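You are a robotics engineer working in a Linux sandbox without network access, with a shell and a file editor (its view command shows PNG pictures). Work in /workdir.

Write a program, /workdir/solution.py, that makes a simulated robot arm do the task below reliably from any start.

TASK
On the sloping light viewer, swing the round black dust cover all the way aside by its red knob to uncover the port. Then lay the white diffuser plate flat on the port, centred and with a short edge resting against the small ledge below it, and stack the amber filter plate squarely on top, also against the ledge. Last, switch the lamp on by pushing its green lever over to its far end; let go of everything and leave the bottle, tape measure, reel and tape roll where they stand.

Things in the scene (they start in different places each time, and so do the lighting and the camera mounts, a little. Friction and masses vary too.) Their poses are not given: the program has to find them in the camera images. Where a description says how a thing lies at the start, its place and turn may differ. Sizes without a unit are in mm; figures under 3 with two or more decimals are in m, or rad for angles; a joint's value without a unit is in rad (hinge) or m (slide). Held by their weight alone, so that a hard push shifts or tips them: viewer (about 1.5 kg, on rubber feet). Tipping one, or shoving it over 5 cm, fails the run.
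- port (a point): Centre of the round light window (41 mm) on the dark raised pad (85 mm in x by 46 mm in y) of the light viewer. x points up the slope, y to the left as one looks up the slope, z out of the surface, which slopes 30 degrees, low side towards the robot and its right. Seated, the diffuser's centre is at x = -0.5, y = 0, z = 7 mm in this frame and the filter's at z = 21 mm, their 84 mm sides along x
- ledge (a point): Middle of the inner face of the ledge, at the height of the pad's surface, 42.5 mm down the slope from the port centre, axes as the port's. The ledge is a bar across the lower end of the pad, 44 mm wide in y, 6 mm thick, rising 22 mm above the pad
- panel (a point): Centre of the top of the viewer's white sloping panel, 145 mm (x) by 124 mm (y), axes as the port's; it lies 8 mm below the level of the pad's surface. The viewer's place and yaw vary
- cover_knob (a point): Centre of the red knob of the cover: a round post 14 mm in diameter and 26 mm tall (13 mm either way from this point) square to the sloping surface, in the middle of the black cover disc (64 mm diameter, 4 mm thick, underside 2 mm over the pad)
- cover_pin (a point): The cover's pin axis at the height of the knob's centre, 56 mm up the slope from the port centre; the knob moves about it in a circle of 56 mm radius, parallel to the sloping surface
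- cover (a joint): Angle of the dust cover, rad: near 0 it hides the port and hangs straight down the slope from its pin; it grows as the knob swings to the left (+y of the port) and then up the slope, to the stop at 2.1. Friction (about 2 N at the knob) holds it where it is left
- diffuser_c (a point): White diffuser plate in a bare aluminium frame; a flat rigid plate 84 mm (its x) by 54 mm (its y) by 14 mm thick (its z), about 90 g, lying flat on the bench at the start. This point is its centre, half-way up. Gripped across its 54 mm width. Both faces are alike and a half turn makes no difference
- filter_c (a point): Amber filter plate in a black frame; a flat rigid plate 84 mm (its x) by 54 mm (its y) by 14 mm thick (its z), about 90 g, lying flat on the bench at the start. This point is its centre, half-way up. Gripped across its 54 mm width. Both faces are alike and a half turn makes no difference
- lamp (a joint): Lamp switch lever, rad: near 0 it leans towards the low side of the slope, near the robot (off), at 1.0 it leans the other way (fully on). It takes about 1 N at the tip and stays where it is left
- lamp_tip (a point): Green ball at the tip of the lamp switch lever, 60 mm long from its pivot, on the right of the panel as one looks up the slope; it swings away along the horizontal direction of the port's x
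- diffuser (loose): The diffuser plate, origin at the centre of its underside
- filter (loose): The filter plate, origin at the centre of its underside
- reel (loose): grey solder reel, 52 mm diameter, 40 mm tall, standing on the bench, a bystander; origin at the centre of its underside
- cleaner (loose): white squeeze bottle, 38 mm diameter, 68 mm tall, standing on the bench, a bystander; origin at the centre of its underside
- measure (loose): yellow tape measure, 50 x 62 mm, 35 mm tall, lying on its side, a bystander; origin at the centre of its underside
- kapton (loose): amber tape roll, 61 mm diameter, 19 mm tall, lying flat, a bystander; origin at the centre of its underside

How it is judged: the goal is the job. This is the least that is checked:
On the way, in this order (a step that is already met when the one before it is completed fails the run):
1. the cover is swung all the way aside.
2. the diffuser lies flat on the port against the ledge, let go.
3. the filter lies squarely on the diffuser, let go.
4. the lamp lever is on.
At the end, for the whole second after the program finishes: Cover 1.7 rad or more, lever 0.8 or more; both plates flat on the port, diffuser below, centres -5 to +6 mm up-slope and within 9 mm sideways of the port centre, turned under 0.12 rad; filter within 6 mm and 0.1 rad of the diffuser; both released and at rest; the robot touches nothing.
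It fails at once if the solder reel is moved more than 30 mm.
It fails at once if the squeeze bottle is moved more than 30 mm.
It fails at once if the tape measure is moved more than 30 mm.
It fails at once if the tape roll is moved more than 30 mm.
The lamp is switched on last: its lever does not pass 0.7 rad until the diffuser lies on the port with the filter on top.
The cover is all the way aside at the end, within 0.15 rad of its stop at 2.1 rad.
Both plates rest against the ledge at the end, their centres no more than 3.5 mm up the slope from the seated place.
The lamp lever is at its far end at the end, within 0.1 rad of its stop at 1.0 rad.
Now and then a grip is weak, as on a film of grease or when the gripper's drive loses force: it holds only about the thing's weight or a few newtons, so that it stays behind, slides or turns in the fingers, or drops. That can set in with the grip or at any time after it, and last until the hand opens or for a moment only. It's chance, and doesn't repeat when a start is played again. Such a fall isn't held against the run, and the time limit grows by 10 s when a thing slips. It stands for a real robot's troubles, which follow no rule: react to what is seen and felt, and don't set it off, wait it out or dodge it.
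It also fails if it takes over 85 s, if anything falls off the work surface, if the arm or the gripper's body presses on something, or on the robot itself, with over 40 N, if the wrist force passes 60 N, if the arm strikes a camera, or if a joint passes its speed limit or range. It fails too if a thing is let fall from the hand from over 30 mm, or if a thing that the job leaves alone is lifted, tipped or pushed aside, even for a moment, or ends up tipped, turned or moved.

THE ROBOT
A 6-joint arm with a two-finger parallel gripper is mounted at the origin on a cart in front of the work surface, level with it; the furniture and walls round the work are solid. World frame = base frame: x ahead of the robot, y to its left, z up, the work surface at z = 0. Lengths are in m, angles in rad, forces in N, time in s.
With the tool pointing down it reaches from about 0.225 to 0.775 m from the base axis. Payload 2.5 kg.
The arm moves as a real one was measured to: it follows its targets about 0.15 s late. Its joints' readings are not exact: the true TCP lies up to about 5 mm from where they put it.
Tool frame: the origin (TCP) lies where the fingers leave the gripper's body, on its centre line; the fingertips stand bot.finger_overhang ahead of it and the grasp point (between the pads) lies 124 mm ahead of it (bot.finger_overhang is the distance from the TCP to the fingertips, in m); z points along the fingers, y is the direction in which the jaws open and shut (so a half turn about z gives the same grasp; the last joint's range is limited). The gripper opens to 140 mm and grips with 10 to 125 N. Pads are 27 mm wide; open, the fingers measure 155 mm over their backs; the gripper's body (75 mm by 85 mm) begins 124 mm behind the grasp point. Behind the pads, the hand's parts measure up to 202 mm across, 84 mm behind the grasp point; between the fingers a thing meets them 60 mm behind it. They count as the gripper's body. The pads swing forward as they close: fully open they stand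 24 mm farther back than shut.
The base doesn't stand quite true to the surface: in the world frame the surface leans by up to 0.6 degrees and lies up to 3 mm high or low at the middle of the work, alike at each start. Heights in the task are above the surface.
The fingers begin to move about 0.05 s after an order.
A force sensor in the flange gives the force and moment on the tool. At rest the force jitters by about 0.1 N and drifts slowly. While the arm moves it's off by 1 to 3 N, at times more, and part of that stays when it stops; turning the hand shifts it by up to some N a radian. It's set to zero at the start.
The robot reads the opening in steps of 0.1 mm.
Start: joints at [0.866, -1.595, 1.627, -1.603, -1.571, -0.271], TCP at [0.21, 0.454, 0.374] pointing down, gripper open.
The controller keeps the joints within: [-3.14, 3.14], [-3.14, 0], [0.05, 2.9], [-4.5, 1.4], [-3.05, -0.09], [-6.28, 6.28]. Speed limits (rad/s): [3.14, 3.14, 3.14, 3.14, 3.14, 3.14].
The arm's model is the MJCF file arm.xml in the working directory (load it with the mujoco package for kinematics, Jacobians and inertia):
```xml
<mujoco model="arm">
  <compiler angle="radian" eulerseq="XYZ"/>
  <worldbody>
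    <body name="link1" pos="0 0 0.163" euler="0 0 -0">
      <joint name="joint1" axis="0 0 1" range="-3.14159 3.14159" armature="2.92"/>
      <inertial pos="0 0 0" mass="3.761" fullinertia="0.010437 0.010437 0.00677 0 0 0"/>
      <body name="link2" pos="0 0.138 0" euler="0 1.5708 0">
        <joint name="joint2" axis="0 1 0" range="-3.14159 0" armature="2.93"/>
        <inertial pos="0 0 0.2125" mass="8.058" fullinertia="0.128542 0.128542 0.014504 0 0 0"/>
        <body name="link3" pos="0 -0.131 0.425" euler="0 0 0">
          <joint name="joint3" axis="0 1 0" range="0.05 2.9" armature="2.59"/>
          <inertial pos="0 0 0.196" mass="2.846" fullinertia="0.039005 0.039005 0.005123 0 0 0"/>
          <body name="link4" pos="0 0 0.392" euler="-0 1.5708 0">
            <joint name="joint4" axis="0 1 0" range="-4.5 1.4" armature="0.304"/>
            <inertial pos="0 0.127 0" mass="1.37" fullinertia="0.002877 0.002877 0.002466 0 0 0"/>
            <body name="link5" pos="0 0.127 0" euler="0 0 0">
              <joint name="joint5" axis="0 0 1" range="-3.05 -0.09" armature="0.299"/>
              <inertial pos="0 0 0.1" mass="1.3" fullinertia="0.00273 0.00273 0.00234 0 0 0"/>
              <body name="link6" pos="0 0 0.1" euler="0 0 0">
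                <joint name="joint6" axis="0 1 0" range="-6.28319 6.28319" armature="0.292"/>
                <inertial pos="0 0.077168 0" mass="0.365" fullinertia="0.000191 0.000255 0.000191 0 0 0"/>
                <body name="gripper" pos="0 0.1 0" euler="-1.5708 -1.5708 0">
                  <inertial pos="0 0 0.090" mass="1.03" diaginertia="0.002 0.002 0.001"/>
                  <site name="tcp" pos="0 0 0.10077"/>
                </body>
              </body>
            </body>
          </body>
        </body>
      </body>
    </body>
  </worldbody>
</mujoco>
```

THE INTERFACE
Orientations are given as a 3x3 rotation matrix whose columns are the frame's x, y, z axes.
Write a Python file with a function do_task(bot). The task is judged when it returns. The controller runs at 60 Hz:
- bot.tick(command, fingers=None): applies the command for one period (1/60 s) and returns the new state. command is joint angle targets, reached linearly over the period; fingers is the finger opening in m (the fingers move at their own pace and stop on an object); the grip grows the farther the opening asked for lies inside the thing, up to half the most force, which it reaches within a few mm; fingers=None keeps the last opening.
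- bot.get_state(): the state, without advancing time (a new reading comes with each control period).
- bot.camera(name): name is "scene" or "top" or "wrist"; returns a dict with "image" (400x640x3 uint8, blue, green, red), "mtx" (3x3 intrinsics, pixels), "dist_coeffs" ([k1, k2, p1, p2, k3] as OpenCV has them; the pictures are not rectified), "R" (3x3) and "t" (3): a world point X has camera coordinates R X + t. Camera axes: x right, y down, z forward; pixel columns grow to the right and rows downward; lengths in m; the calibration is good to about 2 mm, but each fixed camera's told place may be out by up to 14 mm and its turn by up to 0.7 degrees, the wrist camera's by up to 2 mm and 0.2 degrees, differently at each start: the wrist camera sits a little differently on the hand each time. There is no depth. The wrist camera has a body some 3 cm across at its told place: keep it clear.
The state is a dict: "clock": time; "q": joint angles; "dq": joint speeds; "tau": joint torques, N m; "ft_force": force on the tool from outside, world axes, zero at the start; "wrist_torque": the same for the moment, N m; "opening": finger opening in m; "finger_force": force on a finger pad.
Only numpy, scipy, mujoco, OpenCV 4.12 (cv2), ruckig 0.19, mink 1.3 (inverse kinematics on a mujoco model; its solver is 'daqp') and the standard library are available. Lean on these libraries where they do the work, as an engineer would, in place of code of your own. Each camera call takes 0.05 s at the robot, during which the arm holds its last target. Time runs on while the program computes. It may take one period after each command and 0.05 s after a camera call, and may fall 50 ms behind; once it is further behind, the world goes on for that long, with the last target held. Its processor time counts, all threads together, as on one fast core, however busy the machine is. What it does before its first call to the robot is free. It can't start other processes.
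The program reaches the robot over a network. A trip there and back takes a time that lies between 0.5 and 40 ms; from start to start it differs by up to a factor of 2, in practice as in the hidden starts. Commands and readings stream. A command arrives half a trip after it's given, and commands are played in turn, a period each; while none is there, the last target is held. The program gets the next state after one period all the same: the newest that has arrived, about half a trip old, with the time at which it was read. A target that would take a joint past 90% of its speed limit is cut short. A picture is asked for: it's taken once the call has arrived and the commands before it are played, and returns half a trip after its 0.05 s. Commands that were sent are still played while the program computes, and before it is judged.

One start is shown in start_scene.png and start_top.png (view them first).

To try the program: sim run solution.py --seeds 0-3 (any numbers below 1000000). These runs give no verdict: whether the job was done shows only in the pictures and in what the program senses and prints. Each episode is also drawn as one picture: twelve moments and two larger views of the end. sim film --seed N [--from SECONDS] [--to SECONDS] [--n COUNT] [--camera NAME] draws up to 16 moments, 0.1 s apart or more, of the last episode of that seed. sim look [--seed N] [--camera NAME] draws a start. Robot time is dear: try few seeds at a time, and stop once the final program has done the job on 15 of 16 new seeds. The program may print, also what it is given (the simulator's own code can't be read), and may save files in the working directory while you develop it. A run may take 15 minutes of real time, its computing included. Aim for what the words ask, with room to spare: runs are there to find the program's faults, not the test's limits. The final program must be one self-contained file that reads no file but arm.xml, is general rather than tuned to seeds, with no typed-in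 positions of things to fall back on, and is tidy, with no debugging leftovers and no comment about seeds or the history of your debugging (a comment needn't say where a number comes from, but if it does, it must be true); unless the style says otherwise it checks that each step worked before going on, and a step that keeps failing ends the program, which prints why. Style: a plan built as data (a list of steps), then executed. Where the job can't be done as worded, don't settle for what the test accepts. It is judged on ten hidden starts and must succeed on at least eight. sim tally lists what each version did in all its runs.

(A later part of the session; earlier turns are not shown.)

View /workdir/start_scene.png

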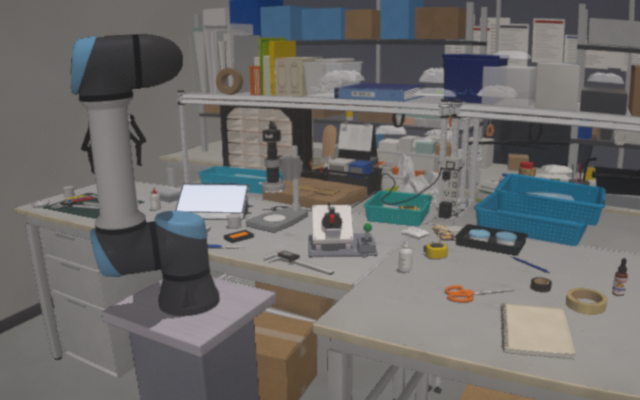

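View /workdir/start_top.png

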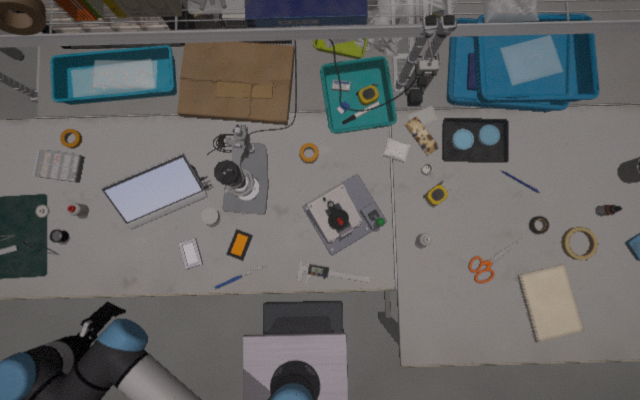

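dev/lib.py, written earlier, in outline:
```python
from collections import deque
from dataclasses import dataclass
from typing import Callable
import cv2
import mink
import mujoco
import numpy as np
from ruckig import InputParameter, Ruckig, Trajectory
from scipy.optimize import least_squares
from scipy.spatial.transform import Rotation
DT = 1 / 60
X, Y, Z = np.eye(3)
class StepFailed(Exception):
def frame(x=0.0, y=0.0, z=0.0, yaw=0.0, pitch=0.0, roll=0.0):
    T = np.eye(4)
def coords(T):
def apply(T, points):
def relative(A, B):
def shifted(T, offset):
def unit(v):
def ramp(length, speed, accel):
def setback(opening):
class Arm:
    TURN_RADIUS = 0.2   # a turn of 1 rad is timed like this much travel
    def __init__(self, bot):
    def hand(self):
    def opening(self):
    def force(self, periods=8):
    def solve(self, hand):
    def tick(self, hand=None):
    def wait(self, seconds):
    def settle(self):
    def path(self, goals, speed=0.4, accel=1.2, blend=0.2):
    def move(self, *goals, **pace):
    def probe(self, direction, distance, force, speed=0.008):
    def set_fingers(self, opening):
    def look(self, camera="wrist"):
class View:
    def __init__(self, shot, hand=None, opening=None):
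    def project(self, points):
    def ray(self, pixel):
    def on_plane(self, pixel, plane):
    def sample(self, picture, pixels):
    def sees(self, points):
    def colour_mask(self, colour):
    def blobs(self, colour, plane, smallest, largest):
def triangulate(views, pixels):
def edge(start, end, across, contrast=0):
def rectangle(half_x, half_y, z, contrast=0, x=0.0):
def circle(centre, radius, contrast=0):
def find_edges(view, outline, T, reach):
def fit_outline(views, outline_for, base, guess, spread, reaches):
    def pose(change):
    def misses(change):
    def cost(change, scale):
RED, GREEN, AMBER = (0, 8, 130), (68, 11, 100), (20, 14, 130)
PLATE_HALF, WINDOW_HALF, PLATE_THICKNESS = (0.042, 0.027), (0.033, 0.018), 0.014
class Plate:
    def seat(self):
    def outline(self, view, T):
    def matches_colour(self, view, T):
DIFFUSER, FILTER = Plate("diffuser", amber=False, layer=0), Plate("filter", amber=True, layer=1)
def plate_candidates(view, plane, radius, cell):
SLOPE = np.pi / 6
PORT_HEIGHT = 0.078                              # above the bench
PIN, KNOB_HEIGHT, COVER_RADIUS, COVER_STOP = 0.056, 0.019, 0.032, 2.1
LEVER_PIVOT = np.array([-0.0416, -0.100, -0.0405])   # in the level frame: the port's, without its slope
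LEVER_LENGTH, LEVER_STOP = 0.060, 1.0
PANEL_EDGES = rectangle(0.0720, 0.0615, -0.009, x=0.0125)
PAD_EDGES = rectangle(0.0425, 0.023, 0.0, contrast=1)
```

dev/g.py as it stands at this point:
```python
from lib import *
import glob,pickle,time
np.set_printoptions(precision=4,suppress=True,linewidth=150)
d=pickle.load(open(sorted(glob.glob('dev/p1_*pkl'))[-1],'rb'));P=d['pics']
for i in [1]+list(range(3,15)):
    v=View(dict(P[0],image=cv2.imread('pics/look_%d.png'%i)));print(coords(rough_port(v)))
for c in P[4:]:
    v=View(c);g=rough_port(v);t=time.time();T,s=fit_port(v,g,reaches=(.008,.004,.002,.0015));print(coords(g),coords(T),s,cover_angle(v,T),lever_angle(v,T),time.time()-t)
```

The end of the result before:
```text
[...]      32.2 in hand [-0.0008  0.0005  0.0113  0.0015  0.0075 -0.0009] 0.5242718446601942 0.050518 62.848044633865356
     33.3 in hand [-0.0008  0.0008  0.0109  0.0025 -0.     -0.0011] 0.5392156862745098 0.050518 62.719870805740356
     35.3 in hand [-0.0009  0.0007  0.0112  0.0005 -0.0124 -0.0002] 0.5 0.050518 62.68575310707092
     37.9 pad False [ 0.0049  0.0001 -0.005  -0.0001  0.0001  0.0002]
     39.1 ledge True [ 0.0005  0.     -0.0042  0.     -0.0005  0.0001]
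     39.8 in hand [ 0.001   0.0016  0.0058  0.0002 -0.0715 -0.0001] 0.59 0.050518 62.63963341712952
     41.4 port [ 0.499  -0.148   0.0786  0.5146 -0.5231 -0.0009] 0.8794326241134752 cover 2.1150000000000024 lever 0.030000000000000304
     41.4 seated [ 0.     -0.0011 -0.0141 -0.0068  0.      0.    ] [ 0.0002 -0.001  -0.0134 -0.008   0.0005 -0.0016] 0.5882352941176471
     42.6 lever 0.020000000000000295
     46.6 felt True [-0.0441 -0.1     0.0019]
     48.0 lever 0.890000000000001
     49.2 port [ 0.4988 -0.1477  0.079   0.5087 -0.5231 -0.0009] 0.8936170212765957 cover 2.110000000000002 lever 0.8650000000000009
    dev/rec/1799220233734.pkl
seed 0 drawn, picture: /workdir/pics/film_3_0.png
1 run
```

View /workdir/pics/film_3_0.png

```bash
cd /workdir; cat > dev/tools.py <<'E'
from lib import *
import glob,pickle,sys
np.set_printoptions(precision=4,suppress=True,linewidth=170)
def load(k=-1):
    f=sorted(glob.glob('dev/rec/*.pkl'))[k] if isinstance(k,int) else k
    return pickle.load(open(f,'rb'))
class B:
    finger_overhang=.1431
    def get_state(s):return dict(q=np.array([0,-1.5,1.5,-1.5,-1.5,0]),ft_force=0)
A=Arm(B())
def hand(q):A.state=dict(q=q);return A.hand
def view(c): return View(c,hand(c['state']['q']),c['state']['opening']) if c['name']=='wrist' else View(c)
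def sheet(ims,n,f='dev/a.png'):
    ims=list(ims)+[ims[0]*0]*(-len(ims)%n);cv2.imwrite(f,np.vstack([np.hstack(ims[i:i+n]) for i in range(0,len(ims),n)]))
def lab(c,im=None,i=''):
    im=(c['image'] if im is None else im).copy();cv2.putText(im,'%s %.1f'%(i,c['state']['clock']),(5,20),0,.6,(0,0,255),2);return im
def trace(d,t0,t1,step=2):
    L=[l for l in d['log'] if t0<=l[2]['clock']<=t1];f0=L[0][2]['ft_force'];H0=hand(L[0][2]['q'])
    for q,f,s in L[::step]:
        print('%.2f'%s['clock'],(relative(H0,hand(q))[:3,3]*1e3).round(1),(relative(H0,hand(s['q']))[:3,3]*1e3).round(2),(H0[:3,:3].T@(s['ft_force']-f0)).round(1),(H0[:3,:3].T@(s['wrist_torque']-L[0][2]['wrist_torque'])).round(2),'%.1f %.1f'%(s['opening']*1e3,s['finger_force']))
E
cat > dev/g.py <<'E'
from tools import *
d=load();sheet([lab(c,c['image'][:320,110:570],i) for i,c in enumerate(d['pics'])][1:],4)
trace(d,16.2,19,3);print();trace(d,31.0,32.3,3);print();trace(d,38.4,39.8,2);print();trace(d,8.9,10.5,3);print();trace(d,44,46.9,4)
E
python dev/g.py
```

View /workdir/dev/a.png

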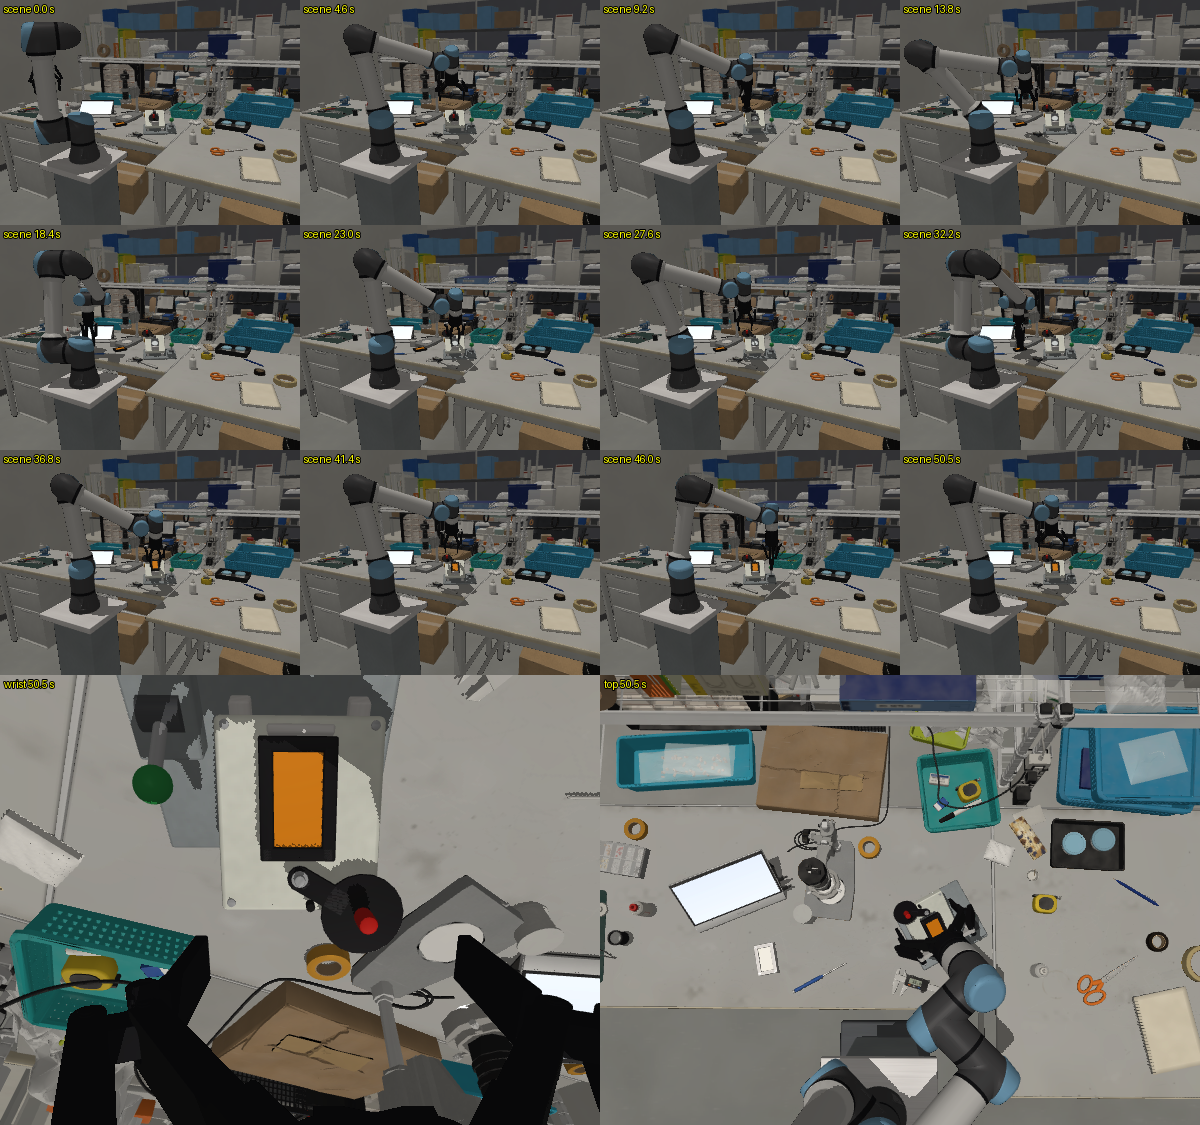

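```text
16.21 [ -0.1   0.  -11.7] [0. 0. 0.] [0. 0. 0.] [0. 0. 0.] 69.9 0.0
16.26 [ -0.1   0.  -12.2] [-0.1   0.01 -4.5 ] [-0.1  0.5 -0. ] [-0.01  0.01  0.  ] 69.9 0.0
16.31 [ -0.1   0.  -12.2] [-0.21 -0.02 -7.88] [-0.5  0.2  0.1] [0.01 0.02 0.01] 69.9 0.0
16.36 [ -0.1   0.  -12.2] [-0.19 -0.01 -9.93] [-0.4  0.3  0.2] [-0.02  0.03  0.01] 69.9 0.0
16.41 [ -0.1   0.  -12.2] [ -0.19  -0.02 -11.1 ] [-0.7  0.7  0.4] [0.   0.   0.01] 69.9 0.0
16.46 [ -0.1   0.  -12.2] [ -0.15   0.01 -11.67] [-0.1  0.7  0.6] [-0.01 -0.    0.01] 69.9 0.0
16.51 [ -0.1   0.  -12.2] [ -0.13   0.01 -11.97] [0.3 1.2 0.3] [ 0.01 -0.02  0.01] 69.9 0.0
16.56 [ -0.1   0.  -12.2] [ -0.12   0.01 -12.13] [0.1 0.9 0.3] [ 0.01 -0.03  0.01] 69.9 0.0
16.61 [ -0.1   0.  -12.2] [ -0.08   0.03 -12.18] [0.4 1.1 0.2] [ 0.02 -0.02  0.01] 69.9 0.0
16.66 [ -0.1   0.  -12.2] [ -0.09   0.02 -12.23] [0.2 1.1 0.4] [ 0.01 -0.01  0.01] 69.9 0.0
16.71 [ -0.1   0.  -12.2] [ -0.07   0.03 -12.23] [0.4 1.2 0.5] [ 0.01 -0.03  0.02] 69.9 0.0
16.76 [ -0.1   0.  -12.3] [ -0.07   0.04 -12.24] [0.2 1.3 0.3] [ 0.02 -0.    0.02] 69.9 0.0
16.81 [ -0.1   0.  -12.6] [ -0.09   0.04 -12.27] [0.  1.4 0.3] [ 0.01 -0.03  0.01] 69.9 0.0
16.86 [ -0.1   0.  -13. ] [ -0.04   0.03 -12.31] [0.3 1.  0.6] [ 0.02 -0.01  0.01] 69.9 0.0
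16.91 [ -0.1   0.  -13.4] [ -0.04   0.02 -12.5 ] [0.5 0.8 0.5] [-0.02 -0.01  0.02] 69.9 0.0
16.96 [ -0.1   0.  -13.8] [ -0.05   0.05 -12.78] [0.  0.6 0.2] [-0.02 -0.01  0.01] 69.9 0.0
17.01 [ -0.1   0.  -14.2] [ -0.06   0.04 -13.11] [0.3 0.3 0.6] [-0.   -0.01  0.01] 69.9 0.0
17.06 [ -0.1   0.  -14.6] [ -0.06   0.03 -13.49] [0.4 0.8 1. ] [ 0.01 -0.03  0.  ] 69.9 0.0
17.11 [ -0.1   0.  -15. ] [ -0.04   0.03 -13.85] [0.2 1.1 1.4] [-0.01 -0.01  0.02] 69.9 0.0
17.16 [ -0.1   0.  -15.4] [ -0.06   0.03 -14.27] [-0.   1.1  1. ] [-0.   -0.01  0.  ] 69.9 0.0
17.21 [ -0.1   0.  -15.8] [ -0.06   0.04 -14.67] [0.2 0.9 0.4] [-0. -0. -0.] 69.9 0.0
17.26 [ -0.1   0.  -16.2] [ -0.08   0.03 -15.07] [-0.   0.8  0.7] [-0.01 -0.01  0.01] 69.9 0.0
17.31 [ -0.1   0.  -16.6] [ -0.01   0.01 -15.37] [-4.3  0.5 10.4] [-0.49  1.33 -0.15] 69.9 5.0
17.36 [ -0.1   0.  -15.3] [  0.03  -0.01 -15.45] [-7.6 -0.2 17.9] [-0.94  2.48 -0.28] 70.1 8.8
17.41 [ -0.1   0.  -14.3] [ -0.     0.02 -15.36] [-4.1  0.1  9.1] [-0.52  1.39 -0.15] 69.9 4.4
17.46 [ -0.1   0.  -12.2] [ -0.09   0.04 -15.22] [-0.5  0.4  0.2] [-0.06  0.1  -0.  ] 69.9 0.1
17.51 [ -0.1   0.  -10.6] [ -0.13   0.03 -14.6 ] [-0.1  0.1 -0.7] [-0.03 -0.01  0.01] 69.9 0.0
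17.56 [ -0.1   0.  -10.2] [ -0.14   0.01 -13.41] [-0.6  0.9 -1.2] [-0.01 -0.    0.01] 69.9 0.0
17.61 [ -0.1   0.  -10.2] [ -0.05   0.04 -12.13] [-0.2  1.5 -0.5] [0.02 0.   0.02] 69.9 0.0
17.66 [ -0.1   0.  -10.2] [ -0.01   0.05 -11.23] [-0.7  1.2 -0.4] [0.01 0.01 0.01] 65.9 0.0
17.71 [ -0.1   0.  -10.2] [  0.     0.01 -10.73] [ 0.7 -7.8  0.9] [-1.17 -0.2   0.02] 54.0 1.3
17.76 [ -0.1   0.  -10.2] [  0.35   0.15 -10.06] [-0.1  1.2  0.4] [ 0.04 -0.09 -0.01] 50.5 63.7
17.81 [ -0.1   0.  -10.2] [  0.25   0.11 -10.06] [0.1 1.5 1.5] [ 0.1  -0.18  0.01] 50.5 63.9
17.86 [ -0.1   0.  -10.2] [  0.21   0.1  -10.05] [0.3 1.7 1.3] [ 0.1  -0.17  0.  ] 50.5 63.9
17.91 [ -0.1   0.  -10.2] [  0.19   0.09 -10.04] [0.1 1.6 1.3] [ 0.09 -0.19  0.01] 50.5 63.9
17.96 [ -0.1   0.  -10.2] [  0.16   0.09 -10.05] [0.2 1.4 1.2] [ 0.09 -0.19  0.  ] 50.5 63.9
18.07 [ -0.1   0.  -10.2] [ -0.06   0.01 -10.2 ] [ 0.1  1.3 -0.3] [ 0.03 -0.04  0.02] 53.7 4.9
18.12 [-0.1  0.  -9.6] [ -0.07   0.04 -10.22] [ 0.1  1.4 -0.2] [ 0.03 -0.05  0.01] 53.7 4.5
18.18 [-0.1  0.  -7. ] [ -0.12   0.02 -10.17] [ 0.2  1.2 -0.9] [ 0.03 -0.04 -0.  ] 53.7 4.4
18.23 [-0.1  0.  -1.5] [-0.21  0.   -9.65] [-0.6  0.5 -1.2] [0.03 0.   0.03] 53.7 4.3
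18.27 [-0.1  0.   7. ] [-0.32 -0.03 -7.92] [ 0.1  0.8 -1.5] [ 0.03 -0.02  0.01] 53.7 4.2
18.32 [-0.1  0.  18.1] [-0.43 -0.04 -4.23] [ 0.4  0.5 -0.8] [0.01 0.   0.  ] 53.7 3.7
18.38 [-0.1  0.  30.7] [-0.44 -0.05  1.91] [0.8 0.7 0.4] [-0.12 -0.01  0.02] 53.1 0.0
18.43 [-0.1  0.  43.2] [-0.32 -0.04 10.45] [-1.1  1.7  0. ] [-0.02 -0.    0.01] 40.7 0.0
18.48 [-0.1  0.  54.1] [-0.09  0.02 20.86] [ 0.5  1.1 -1.5] [-0.   -0.02  0.01] 40.1 0.0
18.52 [-0.1  0.  62.1] [ 0.16  0.08 32.08] [-0.3  0.6  0.5] [ 0.   -0.01  0.01] 40.1 0.0
18.57 [-0.1  0.  67.2] [ 0.38  0.12 42.93] [-0.6  1.6  1.6] [-0.02 -0.02  0.02] 40.1 0.0
18.62 [-0.1  0.  69.4] [ 0.51  0.16 52.3 ] [-0.7  3.2 -0.1] [ 0.04 -0.01  0.01] 40.1 0.0
18.68 [-0.1  0.  69.8] [ 0.54  0.18 59.47] [0.6 1.1 1.4] [ 0.02 -0.02  0.01] 40.1 0.0
18.73 [-0.1  0.  69.8] [ 0.5   0.16 64.22] [-0.4  1.1  0.9] [ 0.    0.01 -0.  ] 40.1 0.0
18.77 [-0.1  0.  69.8] [ 0.35  0.14 66.93] [0.2 1.  1. ] [-0.   -0.01  0.01] 40.1 0.0
18.82 [-0.1  0.  69.8] [ 0.2   0.1  68.35] [0.  1.8 0.3] [ 0.   -0.01  0.01] 40.1 0.0
18.88 [-0.1  0.  69.8] [ 0.08  0.07 69.06] [0.2 0.9 0. ] [-0.   -0.02  0.  ] 40.1 0.0
18.93 [-0.1  0.  69.8] [ 0.01  0.05 69.43] [0.5 0.4 0.1] [-0.03 -0.02  0.03] 40.1 0.0
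18.98 [-0.1  0.  69.8] [-0.03  0.05 69.6 ] [ 0.2  0.3 -0.1] [-0.03 -0.01  0.  ] 40.1 0.0

31.01 [-0.  -0.  -1.1] [ 0.  0. -0.] [0. 0. 0.] [0. 0. 0.] 69.9 0.0
31.06 [-0.  -0.  -1.5] [ 0.   -0.01 -0.36] [-0.  -0.3  0.1] [-0.01  0.01  0.02] 69.9 0.0
31.11 [-0.  -0.  -1.9] [-0.02 -0.02 -0.73] [-0.1 -0.4 -0. ] [-0.01  0.01  0.  ] 69.9 0.0
31.16 [-0.  -0.  -2.3] [-0.01 -0.01 -1.1 ] [-0.2  0.1  0.1] [-0.02  0.03  0.02] 69.9 0.0
31.21 [-0.  -0.  -2.7] [-0.01 -0.02 -1.52] [-0.1 -0.1  0.1] [0.   0.02 0.01] 69.9 0.0
31.26 [-0.  -0.  -3.1] [-0.03 -0.01 -1.92] [-0.1  0.3 -0.4] [ 0.01 -0.01  0.  ] 69.9 0.0
31.31 [-0.  -0.  -3.5] [-0.02 -0.02 -2.32] [ 0.3  0.5 -0.4] [ 0.   -0.02  0.04] 69.9 0.0
31.36 [-0.  -0.  -3.9] [-0.03 -0.   -2.71] [ 0. -0. -0.] [-0.   -0.01  0.03] 69.9 0.0
31.41 [-0.  -0.  -4.3] [ 0.03 -0.01 -3.06] [-3.2 -1.1  9.7] [-0.76  0.99 -0.12] 69.9 4.8
31.46 [-0. -0. -3.] [ 0.08  0.01 -3.14] [-6.8 -2.8 18.1] [-1.64  2.13 -0.25] 70.1 9.2
31.51 [-0. -0. -2.] [ 0.06  0.02 -3.04] [-4.2 -1.7  9.8] [-0.98  1.26 -0.16] 70.1 4.9
31.56 [-0.  -0.   0.1] [-0.02 -0.02 -2.88] [-0.7 -0.5  0.4] [-0.16  0.2  -0.02] 69.9 0.4
31.61 [-0.  -0.   1.7] [-0.08 -0.03 -2.29] [-0.3 -0.2 -0.3] [-0.    0.01  0.01] 69.9 0.0
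31.66 [-0.  -0.   2.1] [-0.08 -0.03 -1.09] [-0.2  0.1 -0.3] [-0.02  0.01  0.01] 69.9 0.0
31.71 [-0.  -0.   2.1] [-0.02 -0.02  0.18] [-0.6 -0.  -0.3] [0.02 0.02 0.01] 69.9 0.0
31.76 [-0.  -0.   2.1] [0.04 0.03 1.09] [-0.8  0.2 -0.1] [0.   0.02 0.01] 65.9 0.0
31.81 [-0.  -0.   2.1] [ 0.04 -0.    1.6 ] [ 1.9 -7.6  0.6] [-0.98 -0.34  0.04] 54.0 1.2
31.86 [-0.  -0.   2.1] [0.31 0.24 2.23] [0.3 0.4 0.3] [ 0.02 -0.08  0.01] 50.5 62.7
31.91 [-0.  -0.   2.1] [0.24 0.17 2.24] [0.7 0.7 1. ] [ 0.19 -0.14  0.01] 50.5 62.9
31.96 [-0.  -0.   2.1] [0.22 0.15 2.25] [0.4 0.7 1. ] [ 0.19 -0.14  0.01] 50.5 62.9
32.01 [-0.  -0.   2.1] [0.19 0.13 2.25] [0.2 0.7 1.1] [ 0.19 -0.14  0.  ] 50.5 62.9
32.06 [-0.  -0.   2.1] [0.17 0.12 2.24] [0.2 0.8 1.1] [ 0.19 -0.14  0.02] 50.5 62.9
32.11 [-0.  -0.   2.1] [0.15 0.12 2.25] [0.4 0.8 0.8] [ 0.2  -0.15 -0.01] 50.5 62.9
32.16 [-0.  -0.   2.1] [0.14 0.11 2.24] [0.3 0.9 1.1] [ 0.19 -0.14 -0.  ] 50.5 62.8
32.21 [-0.  -0.   2.1] [0.14 0.1  2.24] [0.5 0.8 1. ] [ 0.22 -0.16  0.  ] 50.5 62.8

38.40 [-0.1 -0.   0. ] [-0.  0. -0.] [0. 0. 0.] [0. 0. 0.] 50.5 62.7
38.43 [-0.3 -0.   0. ] [-0.02 -0.01  0.  ] [ 0.2 -0.1  0. ] [ 0.02  0.02 -0.01] 50.5 62.7
38.47 [-0.6 -0.   0. ] [-0.05 -0.01  0.  ] [ 0.2  0.1 -0.2] [-0.01  0.02  0.01] 50.5 62.7
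38.50 [-0.9 -0.   0. ] [-0.12 -0.01  0.01] [ 0.2  0.1 -0.2] [0.01 0.02 0.  ] 50.5 62.7
38.53 [-1.1 -0.   0. ] [-0.26  0.01  0.  ] [ 0.4  0.4 -0.1] [ 0.01 -0.01 -0.01] 50.5 62.7
38.57 [-1.4 -0.   0. ] [-0.44  0.02 -0.01] [ 0.5  0.5 -0.1] [0.02 0.02 0.01] 50.5 62.7
38.60 [-1.7 -0.   0. ] [-0.65  0.   -0.  ] [-0.2  0.5 -0.5] [ 0.01  0.01 -0.  ] 50.5 62.7
38.63 [-1.9 -0.   0. ] [-0.88  0.01  0.  ] [-0.2  0.8 -0.6] [ 0.02  0.03 -0.  ] 50.5 62.7
38.67 [-2.2 -0.   0. ] [-1.11 -0.    0.01] [-0.1  0.8 -0.7] [0.03 0.03 0.01] 50.5 62.7
38.70 [-2.5 -0.   0. ] [-1.37  0.01  0.  ] [ 0.3  0.5 -0.8] [ 0.04  0.01 -0.01] 50.5 62.7
38.73 [-2.7 -0.   0. ] [-1.63 -0.    0.01] [ 0.5  0.9 -0.6] [ 0.03  0.03 -0.01] 50.5 62.7
38.77 [-3. -0.  0.] [-1.9   0.02 -0.01] [ 0.4  0.4 -0.7] [0.03 0.03 0.01] 50.5 62.7
38.80 [-3.3 -0.   0. ] [-2.15  0.    0.  ] [ 0.5  0.4 -0.8] [ 0.03  0.02 -0.01] 50.5 62.7
38.83 [-3.5 -0.   0. ] [-2.41 -0.    0.01] [ 0.2  0.7 -0.4] [ 0.03  0.02 -0.01] 50.5 62.7
38.87 [-3.8 -0.   0. ] [-2.69  0.01  0.  ] [ 0.2  0.7 -0.6] [0.02 0.02 0.  ] 50.5 62.7
38.90 [-4.1 -0.   0. ] [-2.95  0.02 -0.  ] [ 0.4  0.4 -0.5] [0.02 0.02 0.01] 50.5 62.7
38.93 [-4.3 -0.   0. ] [-3.21  0.01  0.  ] [ 0.5  0.8 -1.1] [ 0.03  0.01 -0.01] 50.5 62.7
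38.97 [-4.6 -0.   0. ] [-3.49  0.01 -0.01] [ 0.8  1.  -1. ] [ 0.05  0.   -0.  ] 50.5 62.7
39.00 [-4.9 -0.   0. ] [-3.75 -0.01  0.01] [ 0.5  1.1 -0.6] [ 0.06 -0.   -0.01] 50.5 62.7
39.03 [-5.1 -0.   0. ] [-4.01  0.    0.  ] [ 0.4  0.8 -0.9] [0.04 0.02 0.  ] 50.5 62.7
39.07 [-5.4 -0.   0. ] [-4.27  0.01 -0.01] [ 1.4  1.3 -0.6] [ 0.04 -0.33 -0.03] 50.5 62.7
39.10 [-5.7 -0.   0. ] [-4.37 -0.    0.02] [ 3.4  1.8 -0.5] [ 0.11 -0.92 -0.08] 50.5 62.7
39.13 [-4.4 -0.   0. ] [-4.44 -0.02  0.05] [ 4.8  1.9 -0.9] [ 0.14 -1.43 -0.12] 50.5 62.7
39.17 [-4.4 -0.   0. ] [-4.44 -0.01  0.07] [ 4.8  2.1 -0.8] [ 0.14 -1.48 -0.1 ] 50.5 62.7
39.20 [-4.4 -0.   0. ] [-4.35  0.    0.07] [ 3.8  2.  -1. ] [ 0.15 -1.15 -0.08] 50.5 62.7
39.23 [-4.4 -0.   0. ] [-4.32  0.04  0.03] [ 3.3  2.2 -1.1] [ 0.16 -0.96 -0.08] 50.5 62.7
39.27 [-4.4 -0.   0. ] [-4.29  0.04  0.04] [ 2.8  1.9 -1.1] [ 0.16 -0.78 -0.06] 50.5 62.6
39.30 [-4.4 -0.   0. ] [-4.27  0.04  0.04] [ 2.5  1.9 -0.9] [ 0.13 -0.68 -0.06] 50.5 62.6
39.33 [-4.4 -0.   0. ] [-4.27  0.03  0.02] [ 2.4  1.9 -0.8] [ 0.15 -0.6  -0.06] 50.5 62.6
39.37 [-4.4 -0.   0. ] [-4.25  0.03  0.02] [ 2.1  1.7 -0.9] [ 0.14 -0.56 -0.05] 50.5 62.6
39.40 [-4.4 -0.   0. ] [-4.25  0.02  0.03] [ 2.1  1.6 -0.8] [ 0.15 -0.53 -0.04] 50.5 62.6
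39.43 [-4.4 -0.   0. ] [-4.26  0.04  0.01] [ 2.1  1.5 -0.8] [ 0.14 -0.52 -0.05] 50.5 62.6
39.47 [-4.4 -0.   0. ] [-4.24  0.02  0.02] [ 2.1  1.7 -0.9] [ 0.14 -0.48 -0.05] 50.5 62.6
39.50 [-4.4 -0.   0. ] [-4.24  0.03  0.01] [ 2.   1.9 -0.7] [ 0.14 -0.48 -0.04] 50.5 62.6
39.53 [-4.4 -0.   0. ] [-4.25  0.04  0.02] [ 1.9  1.6 -0.9] [ 0.13 -0.48 -0.05] 50.5 62.6
39.57 [-4.4 -0.   0. ] [-4.25  0.03  0.01] [ 1.9  1.8 -1. ] [ 0.14 -0.48 -0.04] 50.5 62.6
39.60 [-4.4 -0.   0. ] [-4.24  0.03  0.02] [ 2.   1.9 -0.9] [ 0.13 -0.47 -0.05] 50.5 62.6
39.63 [-4.4 -0.   0. ] [-4.24  0.03  0.03] [ 2.   1.8 -0.8] [ 0.12 -0.47 -0.04] 50.5 62.6
39.67 [-4.4 -0.   0. ] [-4.24  0.05  0.01] [ 1.9  1.6 -0.8] [ 0.15 -0.48 -0.05] 50.5 62.6
39.70 [-4.4 -0.   0. ] [-4.25  0.04 -0.01] [ 1.9  1.6 -0.8] [ 0.14 -0.47 -0.05] 50.5 62.6
39.73 [-4.4 -0.   0. ] [-4.24  0.03  0.02] [ 2.   1.7 -0.8] [ 0.14 -0.48 -0.05] 50.5 62.6
39.77 [-4.4 -0.   0. ] [-4.25  0.03  0.02] [ 1.9  1.8 -0.9] [ 0.13 -0.48 -0.05] 50.5 62.6
39.80 [-4.4 -0.   0. ] [-4.24  0.03  0.01] [ 1.9  1.9 -1. ] [ 0.15 -0.47 -0.04] 50.5 62.6

8.90 [-0.2  0.2  0.1] [ 0.  0. -0.] [0. 0. 0.] [0. 0. 0.] 19.0 0.8
8.95 [-0.2  0.2  0.1] [ 0.01 -0.    0.01] [-0.1  0.1  0.2] [-0.    0.01  0.01] 19.0 0.8
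9.00 [-0.2  0.2  0.1] [0.02 0.01 0.01] [ 0.   0.1 -0. ] [0.01 0.01 0.  ] 19.0 0.8
9.05 [-0.2  0.2  0.1] [ 0.01 -0.    0.  ] [ 0.2  0.1 -0. ] [0.   0.01 0.01] 19.0 0.8
9.10 [-0.2  0.2  0.1] [0.01 0.   0.01] [-0.2  0.2  0. ] [ 0.01  0.   -0.  ] 19.0 0.8
9.15 [-0.2  0.2  0.1] [ 0.02 -0.    0.01] [0.1 0.2 0.1] [-0.01  0.01  0.01] 19.0 0.8
9.20 [-0.2  0.3  0.1] [-0.01 -0.02 -0.02] [ 0.   0.1 -0. ] [ 0.01 -0.01  0.01] 19.0 0.8
9.25 [-0.2  0.6  0.1] [ 0.01 -0.   -0.  ] [-0.1  0.1  0.2] [-0.01  0.01 -0.  ] 19.0 0.8
9.30 [-0.2  1.   0.1] [0.02 0.06 0.  ] [0.1 0.1 0.1] [-0.04  0.02 -0.01] 19.0 0.8
9.35 [-0.2  1.4  0.1] [ 0.01  0.25 -0.  ] [-0.2  0.4 -0. ] [-0.02  0.1  -0.  ] 19.0 0.8
9.40 [-0.2  1.8  0.1] [-0.03  0.52 -0.01] [-0.5  0.1  0.3] [-0.04  0.19 -0.01] 19.0 0.9
9.45 [-0.2  2.2  0.1] [-0.05  0.87 -0.01] [-0.9 -0.1  0.4] [-0.08  0.31 -0.01] 19.0 0.9
9.50 [-0.2  2.6  0.1] [-0.1   1.24 -0.02] [-1.  -0.3  0.3] [-0.08  0.4  -0.02] 19.0 0.9
9.55 [-0.2  3.   0.1] [-0.13  1.61 -0.03] [-1.2 -0.1  0.4] [-0.1   0.49 -0.  ] 19.0 0.9
9.60 [-0.2  3.4  0.1] [-0.15  2.02 -0.02] [-1.4  0.3  1.1] [-0.13  0.58 -0.  ] 19.0 0.9
9.65 [-0.2  3.8  0.1] [-0.19  2.41 -0.03] [-1.3 -0.1  1.3] [-0.13  0.68 -0.02] 19.0 1.0
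9.70 [-0.2  4.2  0.1] [-0.22  2.81 -0.03] [-1.7 -0.3  1.2] [-0.14  0.77 -0.02] 19.0 1.0
9.75 [-0.2  4.6  0.1] [-0.24  3.21 -0.04] [-1.6 -0.4  1.4] [-0.15  0.83 -0.01] 19.0 1.0
9.80 [-0.2  5.   0.1] [-0.28  3.6  -0.05] [-2.3 -0.3  1.4] [-0.15  0.92 -0.02] 19.0 1.0
9.85 [-0.2  5.4  0.1] [-0.3   4.02 -0.04] [-2.6  0.2  1.8] [-0.16  1.   -0.02] 19.0 1.0
9.90 [-0.2  5.8  0.1] [-0.32  4.42 -0.04] [-2.9 -0.4  1.9] [-0.16  1.06 -0.01] 19.0 1.0
9.95 [-0.2  6.2  0.1] [-0.33  4.83 -0.04] [-2.9 -0.   2. ] [-0.14  1.07 -0.02] 19.0 1.0
10.00 [-0.2  6.6  0.1] [-0.36  5.22 -0.05] [-2.7 -0.9  2.1] [-0.4   1.1  -0.02] 19.0 1.4
10.05 [-0.2  7.   0.1] [-0.35  5.43 -0.11] [-3.4 -3.5  3.7] [-1.19  1.25 -0.02] 19.0 2.5
10.10 [-0.2  5.4  0.1] [-0.34  5.64 -0.15] [-2.7 -2.5  2.9] [-1.1   1.01 -0.04] 19.0 2.5
10.15 [-0.2  5.4  0.1] [-0.22  5.77 -0.08] [-1.4  1.9  0.5] [ 0.53  0.49 -0.02] 23.0 0.0
10.20 [-0.2  5.4  0.1] [-0.2   5.81  0.03] [-1.2  1.8  0.6] [ 0.53  0.49 -0.  ] 34.3 0.0
10.25 [-0.2  5.4  0.1] [-0.19  5.66  0.05] [-1.3  1.7  0.8] [ 0.53  0.51 -0.03] 35.9 0.0
10.30 [-0.2  5.4  0.1] [-0.18  5.55  0.05] [-1.   2.1  0.6] [ 0.53  0.51 -0.01] 36.0 0.0
10.35 [-0.2  5.4  0.1] [-0.19  5.49  0.05] [-0.9  2.   0.5] [ 0.51  0.51 -0.02] 36.0 0.0
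10.40 [-0.2  5.4  1.2] [-0.21  5.45  0.05] [-1.2  2.   0.5] [ 0.53  0.5  -0.03] 36.0 0.0
10.45 [-0.2  5.4  4.7] [-0.22  5.39  0.21] [-1.4  1.9 -0.2] [ 0.53  0.51 -0.02] 36.0 0.0
10.50 [-0.2  5.4 11. ] [-0.24  5.3   1.07] [-1.4  2.3 -0.2] [ 0.53  0.52 -0.01] 36.0 0.0

44.01 [ 3.6 -0.1 -1.2] [0. 0. 0.] [0. 0. 0.] [0. 0. 0.] 0.0 0.0
44.08 [ 7.6 -0.1 -1.2] [ 1.16 -0.08 -0.74] [-0.2  0.2 -0.2] [ 0.02  0.01 -0.  ] 0.0 0.0
44.14 [11.6 -0.1 -1.2] [ 3.74 -0.13 -1.01] [ 0.7  1.3 -0.3] [ 0.04 -0.03  0.01] 0.0 0.0
44.21 [15.6 -0.1 -1.2] [ 7.12 -0.17 -1.1 ] [ 0.8  0.3 -0.5] [ 0.05 -0.07 -0.01] 0.0 0.0
44.27 [19.6 -0.1 -1.2] [10.86 -0.17 -1.15] [ 0.8  0.6 -0.6] [ 0.04 -0.05 -0.01] 0.0 0.0
44.34 [23.6 -0.1 -1.2] [14.6  -0.21 -1.16] [-5.   1.8  2.7] [0.21 1.21 0.01] 0.0 1.9
44.41 [27.6 -0.1 -1.2] [18.38 -0.39 -1.  ] [-3.5  1.5  2. ] [0.08 0.94 0.01] 0.0 1.5
44.48 [31.6 -0.1 -1.2] [22.41 -0.39 -1.  ] [-1.7  1.5  2. ] [ 0.04  0.72 -0.  ] 0.0 1.2
44.54 [35.6 -0.1 -1.2] [26.45 -0.38 -1.01] [-1.4  0.5  1.9] [0.03 0.6  0.01] 0.0 1.0
44.61 [39.6 -0.1 -1.2] [30.47 -0.35 -1.03] [-1.9 -0.5  2.4] [ 0.01  0.53 -0.  ] 0.0 0.9
44.67 [43.6 -0.1 -1.2] [34.49 -0.33 -1.06] [-1.   0.3  1.5] [0.04 0.44 0.01] 0.0 0.8
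44.74 [47.6 -0.1 -1.2] [38.53 -0.31 -1.07] [-2.   0.5 -0. ] [ 0.03  0.4  -0.01] 0.0 0.7
44.81 [51.6 -0.1 -1.2] [42.55 -0.3  -1.08] [-0.8  0.6  0.6] [-0.    0.36  0.  ] 0.0 0.7
44.88 [55.6 -0.1 -1.2] [46.56 -0.3  -1.08] [-0.7  0.1  0.7] [-0.02  0.32  0.01] 0.0 0.6
44.94 [59.5 -0.1 -1.2] [50.56 -0.33 -1.07] [-0.1 -0.  -0.4] [-0.06  0.28  0.01] -0.0 0.6
45.01 [62.1 -0.2 -1.2] [54.53 -0.31 -1.12] [-0.5 -1.  -0.2] [-0.23  0.31 -0.02] -0.0 0.6
45.08 [62.3 -0.2 -1.2] [58.04 -0.22 -1.25] [-0.8 -0.8 -1.2] [-0.19  0.32 -0.  ] -0.0 0.6
45.14 [62.3 -0.2 -1.2] [60.29 -0.14 -1.31] [-1.4 -0.1 -1.5] [-0.11  0.35 -0.  ] -0.0 0.6
45.21 [62.3 -0.2 -1.2] [61.37 -0.15 -1.33] [-1.1 -0.3 -1.5] [-0.13  0.36  0.02] -0.0 0.6
45.27 [62.3 -0.2 -1.2] [61.81 -0.1  -1.35] [-1.3 -0.  -1.9] [-0.1   0.36 -0.01] -0.0 0.6
45.34 [62.3 -0.2 -1.2] [61.98 -0.11 -1.35] [-1.2  0.3 -1.9] [-0.09  0.39 -0.01] -0.0 0.6
45.41 [62.3 -0.2 -1.2] [62.06 -0.11 -1.34] [-1.1  0.2 -1.9] [-0.1   0.4  -0.01] -0.0 0.6
45.48 [62.3 -0.2 -1.2] [62.09 -0.1  -1.36] [-1.5  0.3 -2. ] [-0.08  0.38 -0.01] -0.0 0.6
45.54 [62.3 -0.2 -1.2] [62.1  -0.11 -1.34] [-1.3  0.  -2. ] [-0.06  0.4  -0.  ] -0.0 0.6
45.61 [62.3 -0.2 -1.2] [62.1  -0.11 -1.34] [-1.5  0.2 -2. ] [-0.08  0.4  -0.01] -0.0 0.6
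45.67 [62.3 -0.2 -1.2] [62.09 -0.11 -1.34] [-1.4  0.2 -1.7] [-0.08  0.38  0.01] -0.0 0.6
45.74 [62.3 -0.2 -1.2] [62.12 -0.12 -1.32] [-1.4  0.1 -1.9] [-0.06  0.39 -0.01] -0.0 0.6
45.81 [62.3 -0.2 -1.2] [62.12 -0.11 -1.33] [-1.2  0.2 -1.9] [-0.06  0.4  -0.  ] -0.0 0.6
45.88 [62.3 -0.2 -1.2] [62.09 -0.11 -1.34] [-1.3  0.3 -1.8] [-0.07  0.4   0.  ] -0.0 0.6
45.94 [62.7 -0.2 -1.2] [62.11 -0.11 -1.34] [-1.2  0.1 -2.2] [-0.06  0.39  0.  ] -0.0 0.6
46.01 [63.2 -0.2 -1.2] [62.23 -0.11 -1.35] [-1.3  0.4 -1.9] [-0.06  0.42 -0.  ] -0.0 0.6
46.08 [63.8 -0.2 -1.2] [62.54 -0.11 -1.33] [-1.4  0.1 -1.9] [-0.06  0.43  0.01] -0.0 0.7
46.14 [64.3 -0.2 -1.2] [62.99 -0.08 -1.35] [-1.3  0.4 -1.7] [-0.05  0.41 -0.  ] 0.0 0.7
46.21 [64.8 -0.2 -1.2] [63.45 -0.1  -1.35] [-1.3  0.1 -1.6] [-0.03  0.44 -0.  ] 0.0 0.7
46.27 [65.4 -0.2 -1.2] [63.97 -0.08 -1.37] [-1.2  0.1 -1.8] [-0.03  0.44  0.  ] 0.0 0.7
46.34 [65.9 -0.2 -1.2] [64.5  -0.08 -1.38] [-1.6  0.7 -2.5] [-0.02  0.44  0.02] 0.0 0.7
46.41 [66.4 -0.2 -1.2] [65.03 -0.08 -1.37] [-1.4  0.7 -2.2] [-0.02  0.45 -0.  ] 0.0 0.7
46.48 [67.  -0.2 -1.2] [65.54 -0.09 -1.38] [-1.6  0.5 -2.7] [-0.02  0.46 -0.01] 0.0 0.7
46.54 [67.5 -0.2 -1.2] [65.93 -0.07 -1.42] [-4.   0.8 -2.2] [0.   1.26 0.02] 0.0 1.9
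46.61 [66.  -0.2 -1.2] [66.14 -0.09 -1.45] [-6.2  0.5 -1.6] [0.1  2.09 0.01] 0.0 3.2
46.67 [64.9 -0.2 -1.2] [66.03 -0.13 -1.45] [-4.4  0.8 -1.7] [0.04 1.48 0.01] 0.0 2.3
46.74 [60.7 -0.2 -1.2] [65.64 -0.12 -1.4 ] [-1.   0.3 -1.5] [-0.04  0.22 -0.  ] 0.0 0.5
46.81 [56.  -0.1 -0. ] [64.06 -0.13 -1.24] [0.8 1.  0.3] [ 0.02 -0.16  0.01] 0.0 0.0
46.88 [54.1 -0.1  5.3] [60.69 -0.05 -0.92] [ 1.2  1.5 -0.8] [ 0.05 -0.08  0.01] 0.0 0.0
```

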